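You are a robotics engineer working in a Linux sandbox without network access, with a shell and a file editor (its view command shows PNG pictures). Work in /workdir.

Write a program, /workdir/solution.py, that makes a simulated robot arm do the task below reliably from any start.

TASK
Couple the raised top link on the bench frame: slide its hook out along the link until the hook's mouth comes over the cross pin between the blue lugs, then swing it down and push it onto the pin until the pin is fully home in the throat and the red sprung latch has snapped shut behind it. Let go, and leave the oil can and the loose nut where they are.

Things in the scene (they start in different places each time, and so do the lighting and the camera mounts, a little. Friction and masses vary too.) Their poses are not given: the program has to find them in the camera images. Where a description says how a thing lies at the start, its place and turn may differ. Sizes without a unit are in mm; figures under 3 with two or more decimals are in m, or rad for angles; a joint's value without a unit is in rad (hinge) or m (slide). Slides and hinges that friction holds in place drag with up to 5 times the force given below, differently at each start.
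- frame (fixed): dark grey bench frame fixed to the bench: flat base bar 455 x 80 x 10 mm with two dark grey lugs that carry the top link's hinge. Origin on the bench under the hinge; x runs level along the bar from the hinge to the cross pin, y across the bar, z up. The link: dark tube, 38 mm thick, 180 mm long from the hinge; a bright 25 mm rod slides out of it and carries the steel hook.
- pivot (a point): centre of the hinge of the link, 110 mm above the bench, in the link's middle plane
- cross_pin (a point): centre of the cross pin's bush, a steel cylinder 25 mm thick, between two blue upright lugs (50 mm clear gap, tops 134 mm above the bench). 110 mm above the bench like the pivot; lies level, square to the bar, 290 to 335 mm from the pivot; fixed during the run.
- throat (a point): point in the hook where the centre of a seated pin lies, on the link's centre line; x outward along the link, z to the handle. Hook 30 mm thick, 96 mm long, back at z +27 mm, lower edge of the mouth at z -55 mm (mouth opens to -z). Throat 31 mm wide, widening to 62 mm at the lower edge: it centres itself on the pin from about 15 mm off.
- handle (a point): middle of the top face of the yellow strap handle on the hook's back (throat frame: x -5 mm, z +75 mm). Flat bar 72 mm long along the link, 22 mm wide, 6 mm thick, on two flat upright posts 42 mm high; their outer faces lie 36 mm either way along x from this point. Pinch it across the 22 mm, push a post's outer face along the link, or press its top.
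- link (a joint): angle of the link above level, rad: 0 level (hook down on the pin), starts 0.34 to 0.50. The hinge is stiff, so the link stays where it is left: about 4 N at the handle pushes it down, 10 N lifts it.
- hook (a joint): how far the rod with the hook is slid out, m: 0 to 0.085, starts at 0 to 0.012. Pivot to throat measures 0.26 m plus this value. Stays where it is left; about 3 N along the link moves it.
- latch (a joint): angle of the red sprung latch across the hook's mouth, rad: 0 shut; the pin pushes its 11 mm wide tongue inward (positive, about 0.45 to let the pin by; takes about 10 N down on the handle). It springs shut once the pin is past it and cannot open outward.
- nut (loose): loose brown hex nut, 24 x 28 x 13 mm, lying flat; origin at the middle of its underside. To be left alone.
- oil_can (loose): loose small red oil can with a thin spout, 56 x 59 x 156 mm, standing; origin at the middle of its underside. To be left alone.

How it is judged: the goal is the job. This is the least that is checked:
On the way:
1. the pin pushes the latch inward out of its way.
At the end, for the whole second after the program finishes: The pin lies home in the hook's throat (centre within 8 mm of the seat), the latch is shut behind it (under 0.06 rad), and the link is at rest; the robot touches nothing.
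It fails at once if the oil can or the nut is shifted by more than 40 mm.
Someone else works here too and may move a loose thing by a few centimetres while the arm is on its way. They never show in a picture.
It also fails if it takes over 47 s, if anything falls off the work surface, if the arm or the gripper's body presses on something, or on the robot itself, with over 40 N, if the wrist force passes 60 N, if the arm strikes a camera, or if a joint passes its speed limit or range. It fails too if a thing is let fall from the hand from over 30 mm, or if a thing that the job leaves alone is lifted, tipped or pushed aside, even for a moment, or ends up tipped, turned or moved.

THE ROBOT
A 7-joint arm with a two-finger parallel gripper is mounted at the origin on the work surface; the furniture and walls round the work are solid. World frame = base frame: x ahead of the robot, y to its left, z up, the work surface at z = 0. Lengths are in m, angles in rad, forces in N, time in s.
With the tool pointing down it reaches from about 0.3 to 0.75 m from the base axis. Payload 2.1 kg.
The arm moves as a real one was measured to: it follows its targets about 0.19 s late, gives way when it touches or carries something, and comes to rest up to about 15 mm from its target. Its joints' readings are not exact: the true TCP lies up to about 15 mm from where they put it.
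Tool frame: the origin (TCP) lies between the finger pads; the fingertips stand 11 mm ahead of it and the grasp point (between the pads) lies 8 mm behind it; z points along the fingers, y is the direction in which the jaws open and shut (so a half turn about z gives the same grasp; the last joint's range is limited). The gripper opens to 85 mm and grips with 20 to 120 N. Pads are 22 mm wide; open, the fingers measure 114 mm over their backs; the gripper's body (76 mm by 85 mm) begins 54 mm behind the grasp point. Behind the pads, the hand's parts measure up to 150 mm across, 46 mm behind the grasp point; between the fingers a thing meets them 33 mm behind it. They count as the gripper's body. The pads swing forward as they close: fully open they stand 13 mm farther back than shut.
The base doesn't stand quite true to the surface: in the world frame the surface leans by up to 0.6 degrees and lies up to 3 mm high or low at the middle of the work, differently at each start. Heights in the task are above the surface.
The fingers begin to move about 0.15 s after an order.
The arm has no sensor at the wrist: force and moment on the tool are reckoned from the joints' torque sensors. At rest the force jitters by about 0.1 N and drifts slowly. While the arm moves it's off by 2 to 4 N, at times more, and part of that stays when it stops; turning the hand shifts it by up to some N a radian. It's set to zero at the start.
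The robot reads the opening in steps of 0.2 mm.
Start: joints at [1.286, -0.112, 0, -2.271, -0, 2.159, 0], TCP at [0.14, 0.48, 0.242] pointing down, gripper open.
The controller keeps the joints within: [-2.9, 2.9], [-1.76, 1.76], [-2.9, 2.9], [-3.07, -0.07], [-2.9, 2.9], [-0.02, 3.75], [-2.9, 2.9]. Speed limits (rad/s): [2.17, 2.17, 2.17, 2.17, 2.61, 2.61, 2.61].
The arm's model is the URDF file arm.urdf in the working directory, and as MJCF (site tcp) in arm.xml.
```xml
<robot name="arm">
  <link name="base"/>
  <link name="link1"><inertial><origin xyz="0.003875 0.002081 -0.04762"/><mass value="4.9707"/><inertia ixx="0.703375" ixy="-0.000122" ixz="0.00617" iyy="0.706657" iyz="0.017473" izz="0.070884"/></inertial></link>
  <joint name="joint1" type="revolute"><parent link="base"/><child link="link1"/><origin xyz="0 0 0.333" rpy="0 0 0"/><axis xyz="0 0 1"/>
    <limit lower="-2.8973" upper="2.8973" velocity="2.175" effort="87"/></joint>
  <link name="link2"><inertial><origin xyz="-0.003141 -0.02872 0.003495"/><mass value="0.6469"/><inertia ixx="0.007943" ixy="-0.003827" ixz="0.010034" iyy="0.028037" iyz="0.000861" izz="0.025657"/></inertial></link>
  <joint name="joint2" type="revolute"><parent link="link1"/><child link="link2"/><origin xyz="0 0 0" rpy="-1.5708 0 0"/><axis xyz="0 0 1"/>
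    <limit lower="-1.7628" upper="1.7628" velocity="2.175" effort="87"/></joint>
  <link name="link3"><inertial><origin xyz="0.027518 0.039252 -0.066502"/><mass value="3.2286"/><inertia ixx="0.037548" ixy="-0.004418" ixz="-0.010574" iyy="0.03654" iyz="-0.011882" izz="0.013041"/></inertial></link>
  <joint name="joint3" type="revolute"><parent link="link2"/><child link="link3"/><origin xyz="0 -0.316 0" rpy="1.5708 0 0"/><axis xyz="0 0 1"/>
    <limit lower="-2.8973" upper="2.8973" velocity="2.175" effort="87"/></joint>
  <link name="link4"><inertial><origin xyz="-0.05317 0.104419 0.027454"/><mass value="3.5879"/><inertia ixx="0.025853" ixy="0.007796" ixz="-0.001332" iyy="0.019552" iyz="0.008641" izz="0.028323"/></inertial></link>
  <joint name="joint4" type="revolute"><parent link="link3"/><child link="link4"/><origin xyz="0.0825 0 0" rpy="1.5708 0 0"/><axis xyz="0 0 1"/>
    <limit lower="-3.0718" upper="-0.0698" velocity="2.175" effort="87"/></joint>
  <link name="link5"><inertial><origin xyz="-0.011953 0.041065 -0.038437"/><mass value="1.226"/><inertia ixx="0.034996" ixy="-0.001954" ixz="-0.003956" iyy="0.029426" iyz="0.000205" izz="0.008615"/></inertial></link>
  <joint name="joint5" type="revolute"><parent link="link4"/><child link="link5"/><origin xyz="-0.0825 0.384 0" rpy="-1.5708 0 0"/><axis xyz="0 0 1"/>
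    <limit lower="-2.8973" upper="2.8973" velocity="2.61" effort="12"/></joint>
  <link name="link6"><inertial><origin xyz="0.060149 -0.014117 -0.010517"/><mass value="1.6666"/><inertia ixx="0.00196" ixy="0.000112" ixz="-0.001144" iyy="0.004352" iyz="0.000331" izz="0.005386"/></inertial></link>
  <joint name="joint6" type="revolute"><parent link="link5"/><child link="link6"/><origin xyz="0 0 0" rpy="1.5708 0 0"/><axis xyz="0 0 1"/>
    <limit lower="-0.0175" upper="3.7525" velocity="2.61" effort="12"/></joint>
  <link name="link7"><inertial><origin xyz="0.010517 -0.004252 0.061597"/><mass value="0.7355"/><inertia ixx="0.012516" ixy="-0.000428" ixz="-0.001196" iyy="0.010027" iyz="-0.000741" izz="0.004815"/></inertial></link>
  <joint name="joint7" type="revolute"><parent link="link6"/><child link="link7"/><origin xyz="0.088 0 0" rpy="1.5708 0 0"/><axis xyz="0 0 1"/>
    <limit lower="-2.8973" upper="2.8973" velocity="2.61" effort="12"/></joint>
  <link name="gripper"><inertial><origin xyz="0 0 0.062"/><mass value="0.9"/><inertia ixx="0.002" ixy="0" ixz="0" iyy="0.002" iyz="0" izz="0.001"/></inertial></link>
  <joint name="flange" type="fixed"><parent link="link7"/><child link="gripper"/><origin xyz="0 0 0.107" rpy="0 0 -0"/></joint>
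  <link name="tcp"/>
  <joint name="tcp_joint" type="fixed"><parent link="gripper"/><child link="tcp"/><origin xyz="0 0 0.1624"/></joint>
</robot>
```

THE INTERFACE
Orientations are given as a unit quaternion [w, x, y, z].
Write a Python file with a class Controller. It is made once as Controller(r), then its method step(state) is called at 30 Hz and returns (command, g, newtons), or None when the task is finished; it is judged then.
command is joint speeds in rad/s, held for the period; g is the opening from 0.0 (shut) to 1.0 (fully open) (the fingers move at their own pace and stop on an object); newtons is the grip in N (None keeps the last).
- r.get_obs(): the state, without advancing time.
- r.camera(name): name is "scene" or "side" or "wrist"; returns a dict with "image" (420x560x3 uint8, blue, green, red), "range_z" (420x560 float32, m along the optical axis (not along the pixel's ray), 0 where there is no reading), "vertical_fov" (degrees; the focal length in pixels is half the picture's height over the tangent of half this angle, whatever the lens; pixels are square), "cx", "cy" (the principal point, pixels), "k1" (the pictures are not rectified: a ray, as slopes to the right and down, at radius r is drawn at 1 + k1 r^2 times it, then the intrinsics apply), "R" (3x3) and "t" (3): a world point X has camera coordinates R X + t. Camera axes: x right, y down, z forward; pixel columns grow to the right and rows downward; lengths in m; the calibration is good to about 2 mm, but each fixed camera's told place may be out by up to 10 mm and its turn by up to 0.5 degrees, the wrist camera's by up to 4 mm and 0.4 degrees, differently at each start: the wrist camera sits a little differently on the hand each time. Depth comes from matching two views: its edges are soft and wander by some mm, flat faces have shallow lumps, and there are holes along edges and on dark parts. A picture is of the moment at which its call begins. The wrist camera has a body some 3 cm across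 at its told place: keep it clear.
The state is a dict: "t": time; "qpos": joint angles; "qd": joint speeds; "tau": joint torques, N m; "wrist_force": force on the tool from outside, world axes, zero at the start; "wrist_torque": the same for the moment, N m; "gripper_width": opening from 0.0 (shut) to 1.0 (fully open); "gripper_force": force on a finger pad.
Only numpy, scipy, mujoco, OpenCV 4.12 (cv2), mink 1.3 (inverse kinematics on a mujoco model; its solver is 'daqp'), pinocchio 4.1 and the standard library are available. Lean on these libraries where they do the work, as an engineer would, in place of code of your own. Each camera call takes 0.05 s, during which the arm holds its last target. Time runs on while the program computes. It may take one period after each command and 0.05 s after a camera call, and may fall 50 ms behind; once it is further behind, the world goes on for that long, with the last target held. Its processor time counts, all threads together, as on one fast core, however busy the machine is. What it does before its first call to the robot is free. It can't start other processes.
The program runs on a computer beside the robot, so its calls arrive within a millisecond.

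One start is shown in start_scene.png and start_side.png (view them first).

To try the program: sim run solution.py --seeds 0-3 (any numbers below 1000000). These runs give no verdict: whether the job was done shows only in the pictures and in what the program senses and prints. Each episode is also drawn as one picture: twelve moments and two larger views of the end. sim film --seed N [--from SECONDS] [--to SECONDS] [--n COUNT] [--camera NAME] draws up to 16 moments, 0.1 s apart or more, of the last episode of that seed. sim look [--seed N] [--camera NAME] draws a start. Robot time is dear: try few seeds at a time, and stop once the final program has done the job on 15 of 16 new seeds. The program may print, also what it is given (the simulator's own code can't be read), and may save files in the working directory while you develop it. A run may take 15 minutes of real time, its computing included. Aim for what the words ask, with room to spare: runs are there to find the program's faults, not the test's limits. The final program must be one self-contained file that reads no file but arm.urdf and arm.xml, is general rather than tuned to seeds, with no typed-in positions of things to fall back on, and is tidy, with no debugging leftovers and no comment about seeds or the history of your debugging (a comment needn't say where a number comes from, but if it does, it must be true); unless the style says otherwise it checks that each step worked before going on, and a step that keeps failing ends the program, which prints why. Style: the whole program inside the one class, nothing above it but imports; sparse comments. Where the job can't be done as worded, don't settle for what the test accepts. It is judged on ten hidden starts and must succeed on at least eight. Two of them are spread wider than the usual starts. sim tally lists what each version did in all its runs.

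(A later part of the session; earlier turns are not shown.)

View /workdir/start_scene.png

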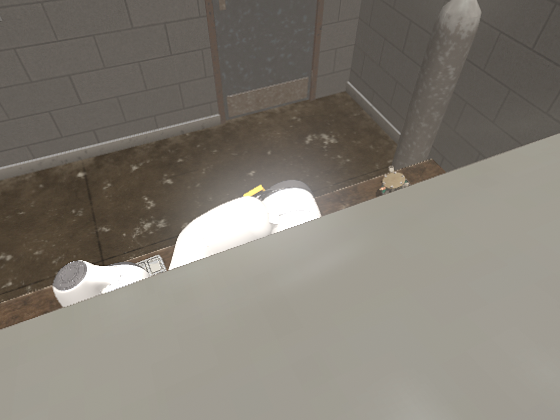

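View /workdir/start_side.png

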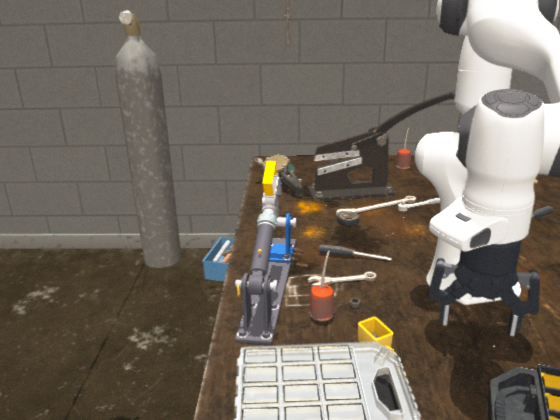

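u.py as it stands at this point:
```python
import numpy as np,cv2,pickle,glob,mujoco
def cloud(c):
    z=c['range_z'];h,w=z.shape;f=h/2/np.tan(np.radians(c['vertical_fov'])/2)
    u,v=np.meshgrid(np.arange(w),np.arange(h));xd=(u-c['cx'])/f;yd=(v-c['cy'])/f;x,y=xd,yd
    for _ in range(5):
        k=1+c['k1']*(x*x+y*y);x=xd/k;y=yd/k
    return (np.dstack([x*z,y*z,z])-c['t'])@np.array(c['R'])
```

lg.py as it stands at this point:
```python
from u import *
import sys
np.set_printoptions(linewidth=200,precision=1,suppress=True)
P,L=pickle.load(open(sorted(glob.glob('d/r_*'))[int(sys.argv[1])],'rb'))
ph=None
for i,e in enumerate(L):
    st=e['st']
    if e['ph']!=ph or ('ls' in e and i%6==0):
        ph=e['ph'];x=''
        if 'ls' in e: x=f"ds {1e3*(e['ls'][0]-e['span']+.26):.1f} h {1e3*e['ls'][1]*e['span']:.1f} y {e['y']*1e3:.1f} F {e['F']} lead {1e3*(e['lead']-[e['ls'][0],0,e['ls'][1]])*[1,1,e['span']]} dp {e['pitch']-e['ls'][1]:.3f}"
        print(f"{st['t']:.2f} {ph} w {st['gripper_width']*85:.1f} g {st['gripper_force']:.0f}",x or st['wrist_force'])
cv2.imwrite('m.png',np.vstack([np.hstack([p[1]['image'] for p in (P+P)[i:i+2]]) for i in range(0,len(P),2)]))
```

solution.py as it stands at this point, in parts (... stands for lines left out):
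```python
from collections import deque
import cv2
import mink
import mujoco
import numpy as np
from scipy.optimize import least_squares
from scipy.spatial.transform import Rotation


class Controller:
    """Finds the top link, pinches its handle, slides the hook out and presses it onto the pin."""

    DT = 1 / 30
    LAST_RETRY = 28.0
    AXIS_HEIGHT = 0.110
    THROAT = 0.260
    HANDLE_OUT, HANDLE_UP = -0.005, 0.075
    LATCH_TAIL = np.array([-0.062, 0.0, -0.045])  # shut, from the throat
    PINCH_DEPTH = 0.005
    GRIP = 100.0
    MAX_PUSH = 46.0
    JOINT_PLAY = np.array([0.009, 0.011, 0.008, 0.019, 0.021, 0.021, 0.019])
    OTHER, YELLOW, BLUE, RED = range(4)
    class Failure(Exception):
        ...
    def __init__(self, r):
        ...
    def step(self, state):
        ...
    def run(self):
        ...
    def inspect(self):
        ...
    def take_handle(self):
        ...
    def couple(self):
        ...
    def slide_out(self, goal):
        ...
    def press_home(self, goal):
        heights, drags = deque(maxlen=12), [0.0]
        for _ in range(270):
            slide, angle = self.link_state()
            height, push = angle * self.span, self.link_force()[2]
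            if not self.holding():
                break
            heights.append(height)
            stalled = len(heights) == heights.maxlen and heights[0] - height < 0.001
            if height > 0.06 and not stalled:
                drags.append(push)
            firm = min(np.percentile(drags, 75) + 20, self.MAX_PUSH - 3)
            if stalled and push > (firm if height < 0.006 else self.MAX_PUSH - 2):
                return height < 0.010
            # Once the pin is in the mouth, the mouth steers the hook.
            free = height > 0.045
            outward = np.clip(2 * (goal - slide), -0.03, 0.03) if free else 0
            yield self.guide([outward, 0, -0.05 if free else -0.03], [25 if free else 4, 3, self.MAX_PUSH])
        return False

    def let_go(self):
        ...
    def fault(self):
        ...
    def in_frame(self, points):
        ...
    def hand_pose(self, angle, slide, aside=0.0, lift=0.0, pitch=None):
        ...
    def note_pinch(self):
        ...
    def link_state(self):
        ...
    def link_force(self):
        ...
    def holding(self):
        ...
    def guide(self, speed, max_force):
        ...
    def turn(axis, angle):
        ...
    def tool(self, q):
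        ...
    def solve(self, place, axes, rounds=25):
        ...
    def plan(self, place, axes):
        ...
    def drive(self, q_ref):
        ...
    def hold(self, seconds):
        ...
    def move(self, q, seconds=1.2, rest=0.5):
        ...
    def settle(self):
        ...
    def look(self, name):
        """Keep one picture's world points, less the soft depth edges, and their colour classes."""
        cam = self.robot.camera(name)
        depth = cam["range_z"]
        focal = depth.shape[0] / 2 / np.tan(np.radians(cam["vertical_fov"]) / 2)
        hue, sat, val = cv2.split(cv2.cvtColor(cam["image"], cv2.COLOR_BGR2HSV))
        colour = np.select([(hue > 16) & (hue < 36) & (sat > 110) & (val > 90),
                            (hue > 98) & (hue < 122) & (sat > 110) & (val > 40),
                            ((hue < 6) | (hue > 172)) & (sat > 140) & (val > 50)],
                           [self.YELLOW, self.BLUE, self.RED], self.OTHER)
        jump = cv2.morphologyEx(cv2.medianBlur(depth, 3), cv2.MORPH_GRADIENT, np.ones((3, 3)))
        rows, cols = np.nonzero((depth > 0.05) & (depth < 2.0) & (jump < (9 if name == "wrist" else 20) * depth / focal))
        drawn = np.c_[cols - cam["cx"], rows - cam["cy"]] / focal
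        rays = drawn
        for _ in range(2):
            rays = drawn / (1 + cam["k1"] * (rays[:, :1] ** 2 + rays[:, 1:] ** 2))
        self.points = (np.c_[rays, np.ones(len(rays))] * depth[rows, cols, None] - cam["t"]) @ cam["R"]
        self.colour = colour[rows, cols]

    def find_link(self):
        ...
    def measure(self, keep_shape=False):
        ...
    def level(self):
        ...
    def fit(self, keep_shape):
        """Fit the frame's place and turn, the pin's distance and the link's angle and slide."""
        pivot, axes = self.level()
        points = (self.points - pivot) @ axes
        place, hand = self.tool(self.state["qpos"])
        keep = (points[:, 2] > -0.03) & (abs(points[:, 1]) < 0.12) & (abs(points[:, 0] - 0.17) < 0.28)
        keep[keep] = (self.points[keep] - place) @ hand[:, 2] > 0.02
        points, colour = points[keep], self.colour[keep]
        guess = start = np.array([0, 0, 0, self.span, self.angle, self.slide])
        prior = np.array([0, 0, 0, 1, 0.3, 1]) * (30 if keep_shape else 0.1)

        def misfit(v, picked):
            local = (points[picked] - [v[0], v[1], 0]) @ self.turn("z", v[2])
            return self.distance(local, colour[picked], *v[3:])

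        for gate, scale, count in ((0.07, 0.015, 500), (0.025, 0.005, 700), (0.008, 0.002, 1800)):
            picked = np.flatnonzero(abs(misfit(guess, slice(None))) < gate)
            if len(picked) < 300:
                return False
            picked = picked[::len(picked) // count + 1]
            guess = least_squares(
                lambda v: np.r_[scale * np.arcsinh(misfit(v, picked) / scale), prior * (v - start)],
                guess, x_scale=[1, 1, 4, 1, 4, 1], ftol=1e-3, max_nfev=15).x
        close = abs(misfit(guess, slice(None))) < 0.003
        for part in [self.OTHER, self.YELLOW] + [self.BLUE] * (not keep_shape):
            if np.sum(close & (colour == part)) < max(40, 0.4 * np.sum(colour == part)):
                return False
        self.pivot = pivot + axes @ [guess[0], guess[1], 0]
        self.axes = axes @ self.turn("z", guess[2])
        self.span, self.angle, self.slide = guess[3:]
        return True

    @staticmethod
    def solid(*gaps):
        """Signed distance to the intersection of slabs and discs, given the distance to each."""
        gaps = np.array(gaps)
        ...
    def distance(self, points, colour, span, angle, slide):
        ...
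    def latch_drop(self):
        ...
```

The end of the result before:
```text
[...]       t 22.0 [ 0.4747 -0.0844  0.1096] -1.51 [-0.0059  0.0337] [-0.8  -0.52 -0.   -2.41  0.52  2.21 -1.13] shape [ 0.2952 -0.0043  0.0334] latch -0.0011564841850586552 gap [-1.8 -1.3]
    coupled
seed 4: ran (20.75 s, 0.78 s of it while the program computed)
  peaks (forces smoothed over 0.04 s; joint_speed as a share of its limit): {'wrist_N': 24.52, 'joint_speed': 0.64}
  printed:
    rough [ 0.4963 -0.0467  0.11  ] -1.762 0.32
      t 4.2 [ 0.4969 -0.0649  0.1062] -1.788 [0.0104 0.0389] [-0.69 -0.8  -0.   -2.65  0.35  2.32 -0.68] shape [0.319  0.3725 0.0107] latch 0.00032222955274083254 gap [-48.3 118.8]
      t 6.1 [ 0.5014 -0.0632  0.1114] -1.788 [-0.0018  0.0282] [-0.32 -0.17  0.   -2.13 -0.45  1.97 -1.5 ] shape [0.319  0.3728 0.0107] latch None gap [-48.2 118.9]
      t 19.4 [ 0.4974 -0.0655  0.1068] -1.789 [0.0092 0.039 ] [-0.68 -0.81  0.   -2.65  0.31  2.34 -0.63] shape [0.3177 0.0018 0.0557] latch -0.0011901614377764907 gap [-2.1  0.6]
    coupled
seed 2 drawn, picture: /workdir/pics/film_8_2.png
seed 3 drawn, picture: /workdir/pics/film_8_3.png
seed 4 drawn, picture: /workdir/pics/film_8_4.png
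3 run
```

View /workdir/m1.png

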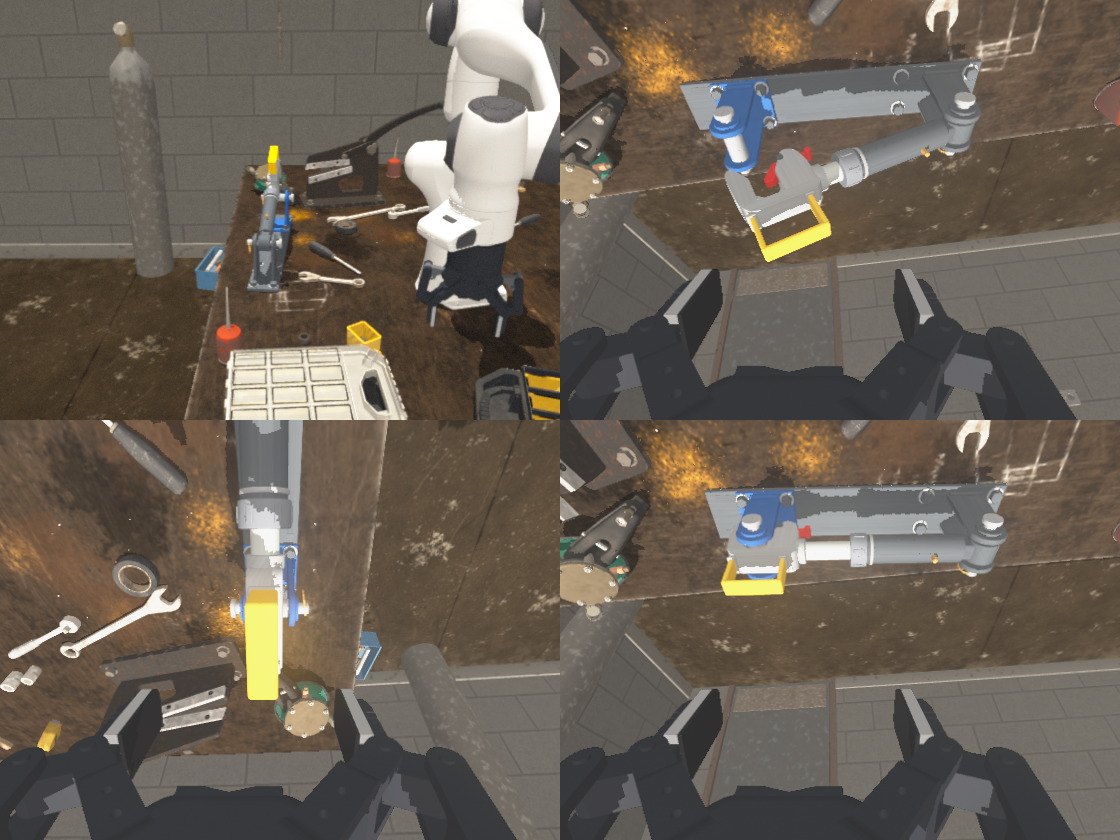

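```bash
cd /workdir; cat > t3.py <<'E'
from u import *
from solution import *
import sys
np.set_printoptions(linewidth=200,precision=4,suppress=True)
class R: pass
rows=[]
for f in sorted(glob.glob('d/r_*'))[int(sys.argv[1]):int(sys.argv[2])]:
    P,L=pickle.load(open(f,'rb'));C=Controller(R())
    C.robot.camera=lambda n:P[0][1];C.find_link();print(f)
    for i in(1,len(P)-1):
        n,c,st=P[i];C.robot.camera=lambda n:c;C.state=st;C.look('wrist')
        if i>1: C.angle=0;C.slide=C.span-.26
        for k in range(3):
            ok=C.fit(False);print(i,ok,C.pivot,np.array([C.span,C.angle,C.slide]))
            if k==0:
                q=C.in_frame(C.points);k=(abs(q[:,1])<.06)&(q[:,2]>-.07)&(q[:,2]<.22);q=q[k];cl=C.colour[k];res=C.distance(q,cl,C.span,C.angle,C.slide)
                cc=cv2.applyColorMap(((res/.005+1)*127).clip(0,255).astype('u1')[:,None],cv2.COLORMAP_JET)[:,0]
                ims=[]
                for cc in(cc,np.array([[128,128,128],[0,200,220],[255,0,0],[0,0,255]])[cl]):
                    im=np.full((540,880,3),255,'u1')
                    for j in np.argsort(-q[:,1]): cv2.circle(im,(int((q[j,0]+.05)*2000),int((.2-q[j,2])*2000)),1,cc[j].tolist(),-1)
                    for x in(0,C.span):cv2.circle(im,(int((x+.05)*2000),400),48,(0,0,0),1)
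                    ims.append(im)
                rows.append(np.hstack(ims))
cv2.imwrite('m.png',np.vstack(rows[:4]))
E
python t3.py 1 5
```

View /workdir/m.png

```text
d/r_1799216500.16.pkl
1 True [ 0.4568 -0.0636  0.1108] [0.3045 0.4042 0.0037]
1 True [ 0.4569 -0.0635  0.1109] [0.3046 0.4041 0.0047]
1 True [ 0.4569 -0.0635  0.1109] [0.3046 0.4041 0.0047]
3 True [ 0.4566 -0.0634  0.1098] [ 0.2981 -0.0019  0.0403]
3 True [ 0.4565 -0.0634  0.1098] [ 0.2981 -0.0019  0.0403]
3 True [ 0.4565 -0.0634  0.1098] [ 0.2981 -0.0019  0.0403]
d/r_1799216605.09.pkl
1 True [ 0.5175 -0.0477  0.1146] [ 0.3167  0.3495 -0.0005]
1 True [ 0.5177 -0.0475  0.1146] [0.3171 0.349  0.0019]
1 True [ 0.5177 -0.0475  0.1146] [0.3171 0.349  0.0019]
3 True [ 0.5159 -0.0477  0.1127] [ 0.3169 -0.0008  0.0542]
3 True [ 0.5159 -0.0477  0.1127] [ 0.3168 -0.0008  0.0542]
3 True [ 0.5159 -0.0477  0.1127] [ 0.3168 -0.0008  0.0542]
d/r_1799216606.35.pkl
1 True [ 0.4754 -0.0844  0.1104] [0.2939 0.3634 0.0049]
1 True [ 0.4754 -0.084   0.1104] [0.2941 0.363  0.006 ]
1 True [ 0.4754 -0.084   0.1104] [0.2941 0.3629 0.006 ]
3 True [ 0.4747 -0.085   0.1096] [ 0.295  -0.0046  0.0333]
3 True [ 0.4747 -0.0844  0.1096] [ 0.2953 -0.0045  0.0339]
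3 True [ 0.4747 -0.0844  0.1096] [ 0.2952 -0.0045  0.0338]
d/r_1799216609.55.pkl
1 True [ 0.4969 -0.0649  0.1062] [0.319  0.3725 0.0107]
1 True [ 0.4967 -0.0648  0.1063] [0.3187 0.3719 0.0107]
1 True [ 0.4967 -0.0648  0.1063] [0.3187 0.3719 0.0107]
3 True [ 0.4973 -0.0657  0.1069] [0.317  0.0018 0.0556]
3 True [ 0.4973 -0.0657  0.1069] [0.317  0.0018 0.0556]
3 True [ 0.4973 -0.0657  0.1069] [0.317  0.0018 0.0556]
```

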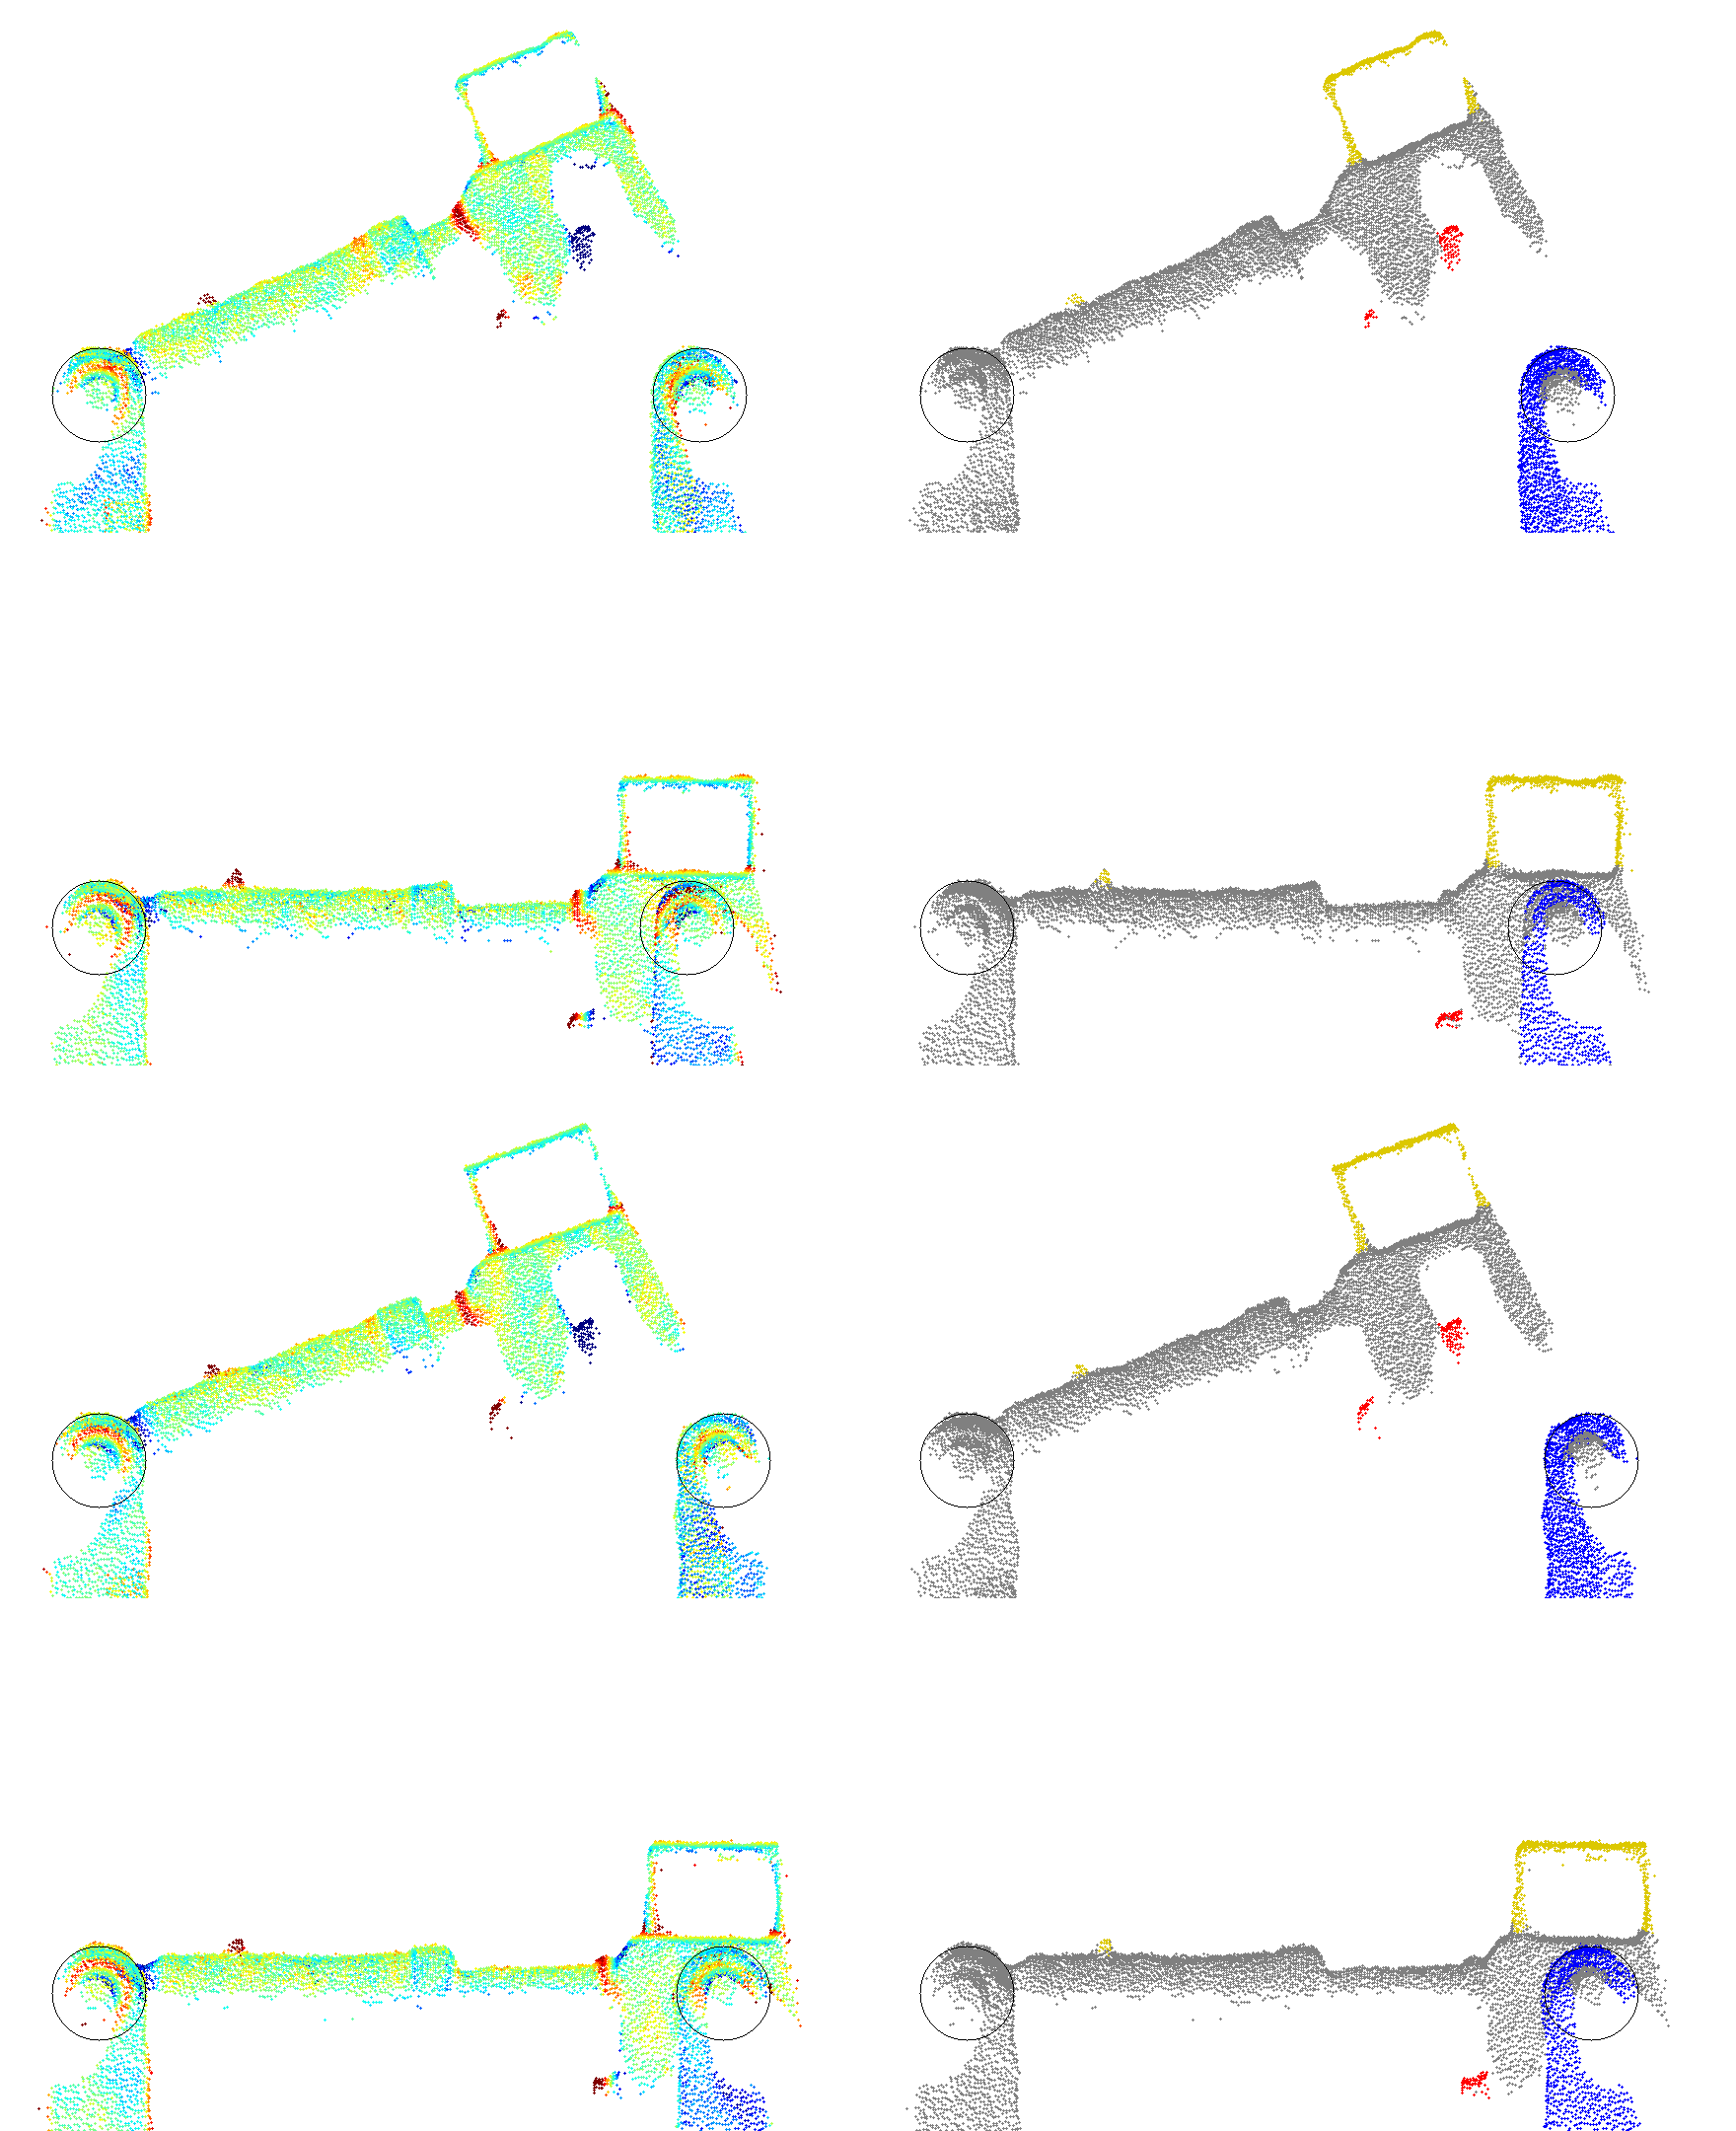

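```bash
cd /workdir; cat > t4.py <<'E'
from u import *
from solution import *
import sys
np.set_printoptions(linewidth=200,precision=1,suppress=True)
class R: pass
for f in sorted(glob.glob('d/r_*')):
    P,L=pickle.load(open(f,'rb'));C=Controller(R())
    C.robot.camera=lambda n:P[0][1];C.find_link();print(f)
    for i in(1,len(P)-1):
        n,c,st=P[i];C.robot.camera=lambda n:c;C.state=st;C.look('wrist')
        if i>1: C.angle=0;C.slide=C.span-.26
        C.fit(False);C.fit(False)
        q=C.in_frame(C.points);k=(abs(q[:,1])<.05)&(abs(q[:,0]-C.span)<.05)&(q[:,2]<.04)
        b=q[k&(C.colour==2)&(q[:,2]>0)];b2=q[k&(C.colour==2)&(q[:,2]>.012)];h=q[k&(C.colour==0)&(q[:,2]>0)&(abs(q[:,1])>.04)]
        print(1e3*np.array([C.span,C.slide+.26,np.percentile(b[:,0],[3,97]).mean(),np.percentile(b2[:,0],[5,95]).mean(),np.median(b2[:,0]),np.median(h[:,0])]),len(b),len(b2))
E
python t4.py
```

```text
d/r_1799216323.54.pkl
[325.7 265.1 323.2 322.4 321.9 322.8] 717 452
[327.7 325.8 323.7 324.  324.2 323.1] 524 355
d/r_1799216500.16.pkl
[304.6 264.7 301.1 300.6 299.2 301. ] 591 360
[298.1 300.3 303.5 301.8 301.8 300.9] 333 220
d/r_1799216605.09.pkl
[317.1 261.9 312.9 313.6 313.2 312.2] 476 278
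[316.8 314.2 314.7 314.4 314.6 314.8] 512 323
d/r_1799216606.35.pkl
[294.1 266.  290.3 289.8 288.4 290.2] 571 353
[295.3 293.9 291.3 292.2 291.1 290.9] 475 303
d/r_1799216609.55.pkl
[318.7 270.7 316.9 316.3 314.9 316.4] 560 334
[317.  315.6 315.1 315.3 314.8 313.7] 522 365
```

```bash
cd /workdir; python - <<'E'
s=open('solution.py').read()
def rep(a,b):
    global s
    assert s.count(a)==1,a
    s=s.replace(a,b)
rep("(0.008, 0.002, 1800)):","(0.008, 0.002, 900), (0.008, 0.002, 1800)):")
rep("""        self.span, self.angle, self.slide = guess[3:]
""","""        self.span, self.angle, self.slide = guess[3:]
        # The outline of the lugs' round tops places the pin better than their flat sides do.
        blue = self.in_frame(self.points[self.colour == self.BLUE]) - [self.span, 0, 0.022]
        tops = blue[np.all(abs(blue) < [0.05, 0.05, 0.01], axis=1), 0]
        if not keep_shape and len(tops) > 40:
            self.span += np.percentile(tops, [5, 95]).mean()
""")
rep("range(270)","range(300)")
rep("LAST_RETRY = 28.0","LAST_RETRY = 27.0")
rep("""        rows, cols = np.nonzero((depth > 0.05) & (depth < 2.0) & (jump < (9 if name == "wrist" else 20) * depth / focal))
""","""        steepest = 9 if name == "wrist" else 20
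        rows, cols = np.nonzero((depth > 0.05) & (depth < 2.0) & (jump < steepest * depth / focal))
""")
open('solution.py','w').write(s)
m=open('mkdev.py').read().replace('<.016','<.031')
m+='''open('dev3.py','w').write(src+"""
    first=True
    def couple(s):
        if s.first: s.span-=.03
        f,s.first=s.first,False
        yield from super().couple()
        if f: s.span+=.03
""")
'''
open('mkdev.py','w').write(m)
E
python mkdev.py; sim run dev2.py --seeds 5; python lg.py -1 >l2; cp m.png m1.png; sim run dev3.py --seeds 6; python lg.py -1 | awk 'NR%2==0'
cat > t5.py <<'E'
from solution import *
np.set_printoptions(linewidth=200,precision=2,suppress=True)
rng=np.random.default_rng(0);C=Controller(None);out=[];bad=0
for i in range(300):
    yaw=-1.68+rng.uniform(-.6,.6);mid=np.array([rng.uniform(.33,.56),rng.uniform(-.35,.05),.11])
    C.axes=C.turn('z',yaw);C.pivot=mid-.16*C.axes[:,0];C.span=rng.uniform(.29,.335);C.angle=rng.uniform(.32,.53);C.slide=.005
    C.q_ref=np.array([1.286,-.1,0,-2,0,1.9,0]);qs=[]
    def mv(q,*a,**k): C.q_ref=q;qs.append(q);return iter(())
    C.move=mv;C.measure=lambda **k:iter(())
    def st():
        return False;yield
    C.settle=st
    import io,contextlib
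    try:
        with contextlib.redirect_stdout(io.StringIO()): list(C.inspect());list(C.take_handle())
        for a in (C.angle,.2,0): mv(C.plan(*C.hand_pose(a,C.span-.26)))
        list(C.inspect())
    except C.Failure as e: bad+=1;print(e,yaw,mid)
    out+=qs
out=np.array(out);print(bad,out.min(0),out.max(0))
E
python t5.py
```

View /workdir/m1.png

```text
seed 5: ran (31.2 s, 1.33 s of it while the program computed)
  peaks (forces smoothed over 0.04 s; joint_speed as a share of its limit): {'wrist_N': 22.36, 'joint_speed': 0.65}
  printed:
    rough [ 0.4528 -0.0172  0.11  ] -1.702 0.32
      t 3.8 [ 0.4588 -0.045   0.1076] -1.786 [0.0073 0.0227] [-0.73 -0.93 -0.   -2.71  0.38  2.21 -0.77] shape [ 0.2898  0.3464 -0.0014] latch -0.0005363405167040647 gap [-31.1 100.4]
      t 5.8 [ 0.4661 -0.0469  0.1137] -1.782 [-0.0077  0.0191] [-0.32 -0.29  0.   -2.28 -0.41  1.99 -1.51] shape [ 0.2898  0.3465 -0.0013] latch None gap [-31.1 100.4]
    the hook did not go home
      t 15.5 [ 0.4588 -0.0448  0.1077] -1.786 [0.0074 0.022 ] [-0.74 -0.94  0.   -2.72  0.34  2.25 -0.69] shape [0.2893 0.0976 0.027 ] latch 0.01417222829522296 gap [-2.3 28.2]
    the pin is 28 mm from its seat
      t 18.4 [ 0.4621 -0.0419  0.1094] -1.777 [-0.0017  0.0183] [-0.6  -0.17  0.   -2.25 -0.13  2.12  1.26] shape [0.2894 0.0975 0.027 ] latch None gap [-2.4 28.2]
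      t 29.4 [ 0.4591 -0.0442  0.1078] -1.785 [0.007  0.0223] [-0.74 -0.95 -0.   -2.73  0.33  2.25 -0.68] shape [ 0.2908 -0.0027  0.0289] latch -0.0006412167845216907 gap [-1.8 -0.8]
    coupled
seed 5 drawn, picture: /workdir/pics/film_9_5.png
1 run
seed 6: ran (31.72 s, 0.85 s of it while the program computed)
  peaks (forces smoothed over 0.04 s; joint_speed as a share of its limit): {'wrist_N': 24.23, 'joint_speed': 0.64}
  printed:
    rough [0.4844 0.1388 0.11  ] -1.642 0.32
      t 3.5 [0.4957 0.096  0.1173] -1.662 [-0.0043  0.0328] [-0.21 -1.05 -0.   -2.8   0.09  2.29 -0.18] shape [0.3311 0.3929 0.0065] latch 0.00023017170693144864 gap [-64.6 130.1]
      t 5.5 [0.4979 0.0993 0.1191] -1.647 [-0.0102  0.0203] [ 0.03 -0.22  0.   -2.15 -0.44  1.85 -1.31] shape [0.3311 0.3936 0.0066] latch None gap [-64.5 130.3]
      t 18.4 [0.4945 0.0946 0.116 ] -1.662 [-0.0053  0.0339] [-0.3  -0.99  0.   -2.74  0.14  2.31 -0.29] shape [ 0.3327 -0.0017  0.0666] latch -0.0003426083531689328 gap [-6.1 -0.6]
    the pin is 6 mm from its seat
      t 20.7 [0.4904 0.0957 0.1129] -1.655 [0.0038 0.0266] [-0.43 -0.1   0.   -2.21 -0.03  2.12  1.25] shape [ 0.3327 -0.001   0.0666] latch None gap [-6.1 -0.3]
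      t 30.3 [0.4944 0.0952 0.1159] -1.661 [-0.0029  0.0339] [-0.3  -1.   -0.   -2.75  0.12  2.29 -0.28] shape [ 0.3328 -0.001   0.067 ] latch 0.00043831767595069876 gap [-5.8 -0.3]
    coupled
seed 6 drawn, picture: /workdir/pics/film_10_6.png
1 run
1.30 inspect/move w 84.9 g 0 [0.5 1.5 0.6]
3.47 take_handle/move w 84.9 g 0 [ 2.9 -3.6  1.1]
5.47 take_handle/move w 84.9 g 0 [-3.1  0.2  0.4]
6.98 take_handle/settle w 84.9 g 0 [-0.9  0.5 -0.1]
8.32 take_handle/hold w 18.9 g 103 [-2.6 -1.1 -4.4]
8.65 couple/couple/slide_out w 18.9 g 104 ds -34.3 h 118.4 y -1.0 F [-3.3 -2.1  0.3] lead [ 8.1 -0.4  0.1] dp 0.008
9.05 couple/couple/slide_out w 18.9 g 103 ds -33.7 h 118.5 y -1.1 F [-12.1  -0.9  -7.1] lead [27.2 -0.4  0. ] dp -0.024
9.45 couple/couple/slide_out w 18.9 g 103 ds -22.8 h 118.4 y -1.2 F [-11.8  -4.7 -11.6] lead [34.7 -0.6  0.2] dp -0.035
9.85 couple/couple/slide_out w 18.9 g 103 ds -4.0 h 117.9 y -1.7 F [-13.8  -4.6 -11.1] lead [28.7 -1.7  1. ] dp -0.037
10.05 couple/couple/press_home w 18.9 g 103 ds 0.9 h 117.6 y -2.0 F [-15.6  -3.3  -4.9] lead [24.3 -2.3 -7. ] dp -0.036
10.45 couple/couple/press_home w 18.9 g 104 ds 0.9 h 104.9 y -2.7 F [-10.2  -1.1   1.2] lead [ 23.4  -2.4 -14.3] dp 0.000
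10.85 couple/couple/press_home w 18.9 g 104 ds 0.6 h 85.0 y -3.4 F [-8.6 -0.3  2.8] lead [ 23.1  -2.5 -14.4] dp 0.012
11.25 couple/couple/press_home w 18.9 g 104 ds 0.4 h 64.9 y -4.0 F [-9.5 -0.3  3.1] lead [ 22.9  -2.5 -14.3] dp 0.016
11.65 couple/couple/press_home w 18.9 g 105 ds 3.6 h 54.4 y -4.6 F [-8.1 -3.6  9.6] lead [ 18.7  -2.8 -23.8] dp -0.005
12.05 couple/couple/press_home w 18.9 g 105 ds 14.7 h 40.8 y -5.3 F [-3.  -5.4 13.9] lead [  3.3  -3.7 -27.5] dp 0.026
12.45 couple/couple/press_home w 18.9 g 106 ds 20.5 h 32.7 y -5.8 F [-0.6 -4.2 17. ] lead [ -2.5  -5.3 -31.4] dp 0.023
12.85 couple/couple/press_home w 18.9 g 106 ds 24.3 h 27.0 y -6.2 F [-0.9 -5.6 17.8] lead [ -6.4  -6.3 -37.8] dp 0.022
13.25 couple/couple/press_home w 18.9 g 105 ds 27.5 h 8.8 y -6.7 F [ 4.6 -1.8 12.2] lead [ -9.5  -7.  -31.5] dp 0.062
13.65 couple/couple/press_home w 18.9 g 105 ds 28.1 h -3.1 y -6.9 F [ 1.8 -8.  13.7] lead [ -9.9  -8.7 -31.6] dp 0.033
13.92 couple/couple w 18.9 g 106 ds 28.1 h -3.4 y -7.3 F [ 0.9 -7.5 22.8] lead [ -9.9 -11.5 -36.8] dp 0.019
14.25 couple/couple w 18.9 g 105 ds 28.0 h -3.4 y -7.7 F [ 3.2  0.1 14.5] lead [ -9.2 -13.4 -24.3] dp 0.016
14.65 couple/couple w 18.9 g 104 ds 28.1 h -3.2 y -7.6 F [3.2 1.8 4.5] lead [ -7.7 -13.1 -18.6] dp 0.015
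15.18 let_go/move w 68.8 g 0 [-0.9 -0.2  0.7]
17.92 inspect/move/hold w 84.9 g 0 [ 1.4 -3.5  1.9]
20.17 take_handle/move/hold w 84.9 g 0 [-3.  -4.1  0.6]
21.80 take_handle/settle/hold w 84.9 g 0 [-2.6 -4.4 -1.1]
23.43 take_handle w 84.9 g 0 [-3.6 -6.7  1.2]
24.23 couple/couple/press_home w 18.9 g 105 ds -6.1 h -0.3 y 1.3 F [ 1.2  2.  -0.9] lead [-0.  0. -1.] dp 0.006
24.63 couple/couple/press_home w 18.9 g 106 ds -6.1 h -0.4 y 1.3 F [0.6 1.7 2.7] lead [  0.    0.  -12.9] dp 0.006
25.03 couple/couple/press_home w 18.9 g 107 ds -6.1 h -0.7 y 1.2 F [-1.  -0.8 10.1] lead [  0.    0.  -24.6] dp 0.007
25.43 couple/couple/press_home w 18.9 g 107 ds -6.1 h -0.8 y 1.3 F [-4.2 -3.7 18.1] lead [ -0.   -0.1 -36.5] dp 0.007
25.63 couple/couple w 18.9 g 108 ds -6.1 h -0.9 y 1.3 F [-5.4 -4.9 21.8] lead [ -0.9  -1.  -35.4] dp 0.007
26.03 couple/couple w 18.9 g 107 ds -6.2 h -0.7 y 1.3 F [-0.5 -1.6 11.9] lead [ -2.6  -2.4 -23.8] dp 0.007
26.43 couple/couple w 18.9 g 106 ds -6.3 h -0.6 y 1.4 F [ 1.7 -0.4  6.2] lead [ -2.4  -2.5 -17.9] dp 0.007
26.73 let_go w 18.9 g 106 [-3.4 -8.6  5.1]
28.13 inspect/move w 84.9 g 0 [-1.4 -4.8  0.4]
30.30  w 84.9 g 0 [ 1.  -3.9  1.5]
0 [-1.27 -1.3  -0.   -2.96 -0.63  1.45 -2.33] [ 0.71  1.    0.   -0.75  0.58  2.6   1.59]
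```

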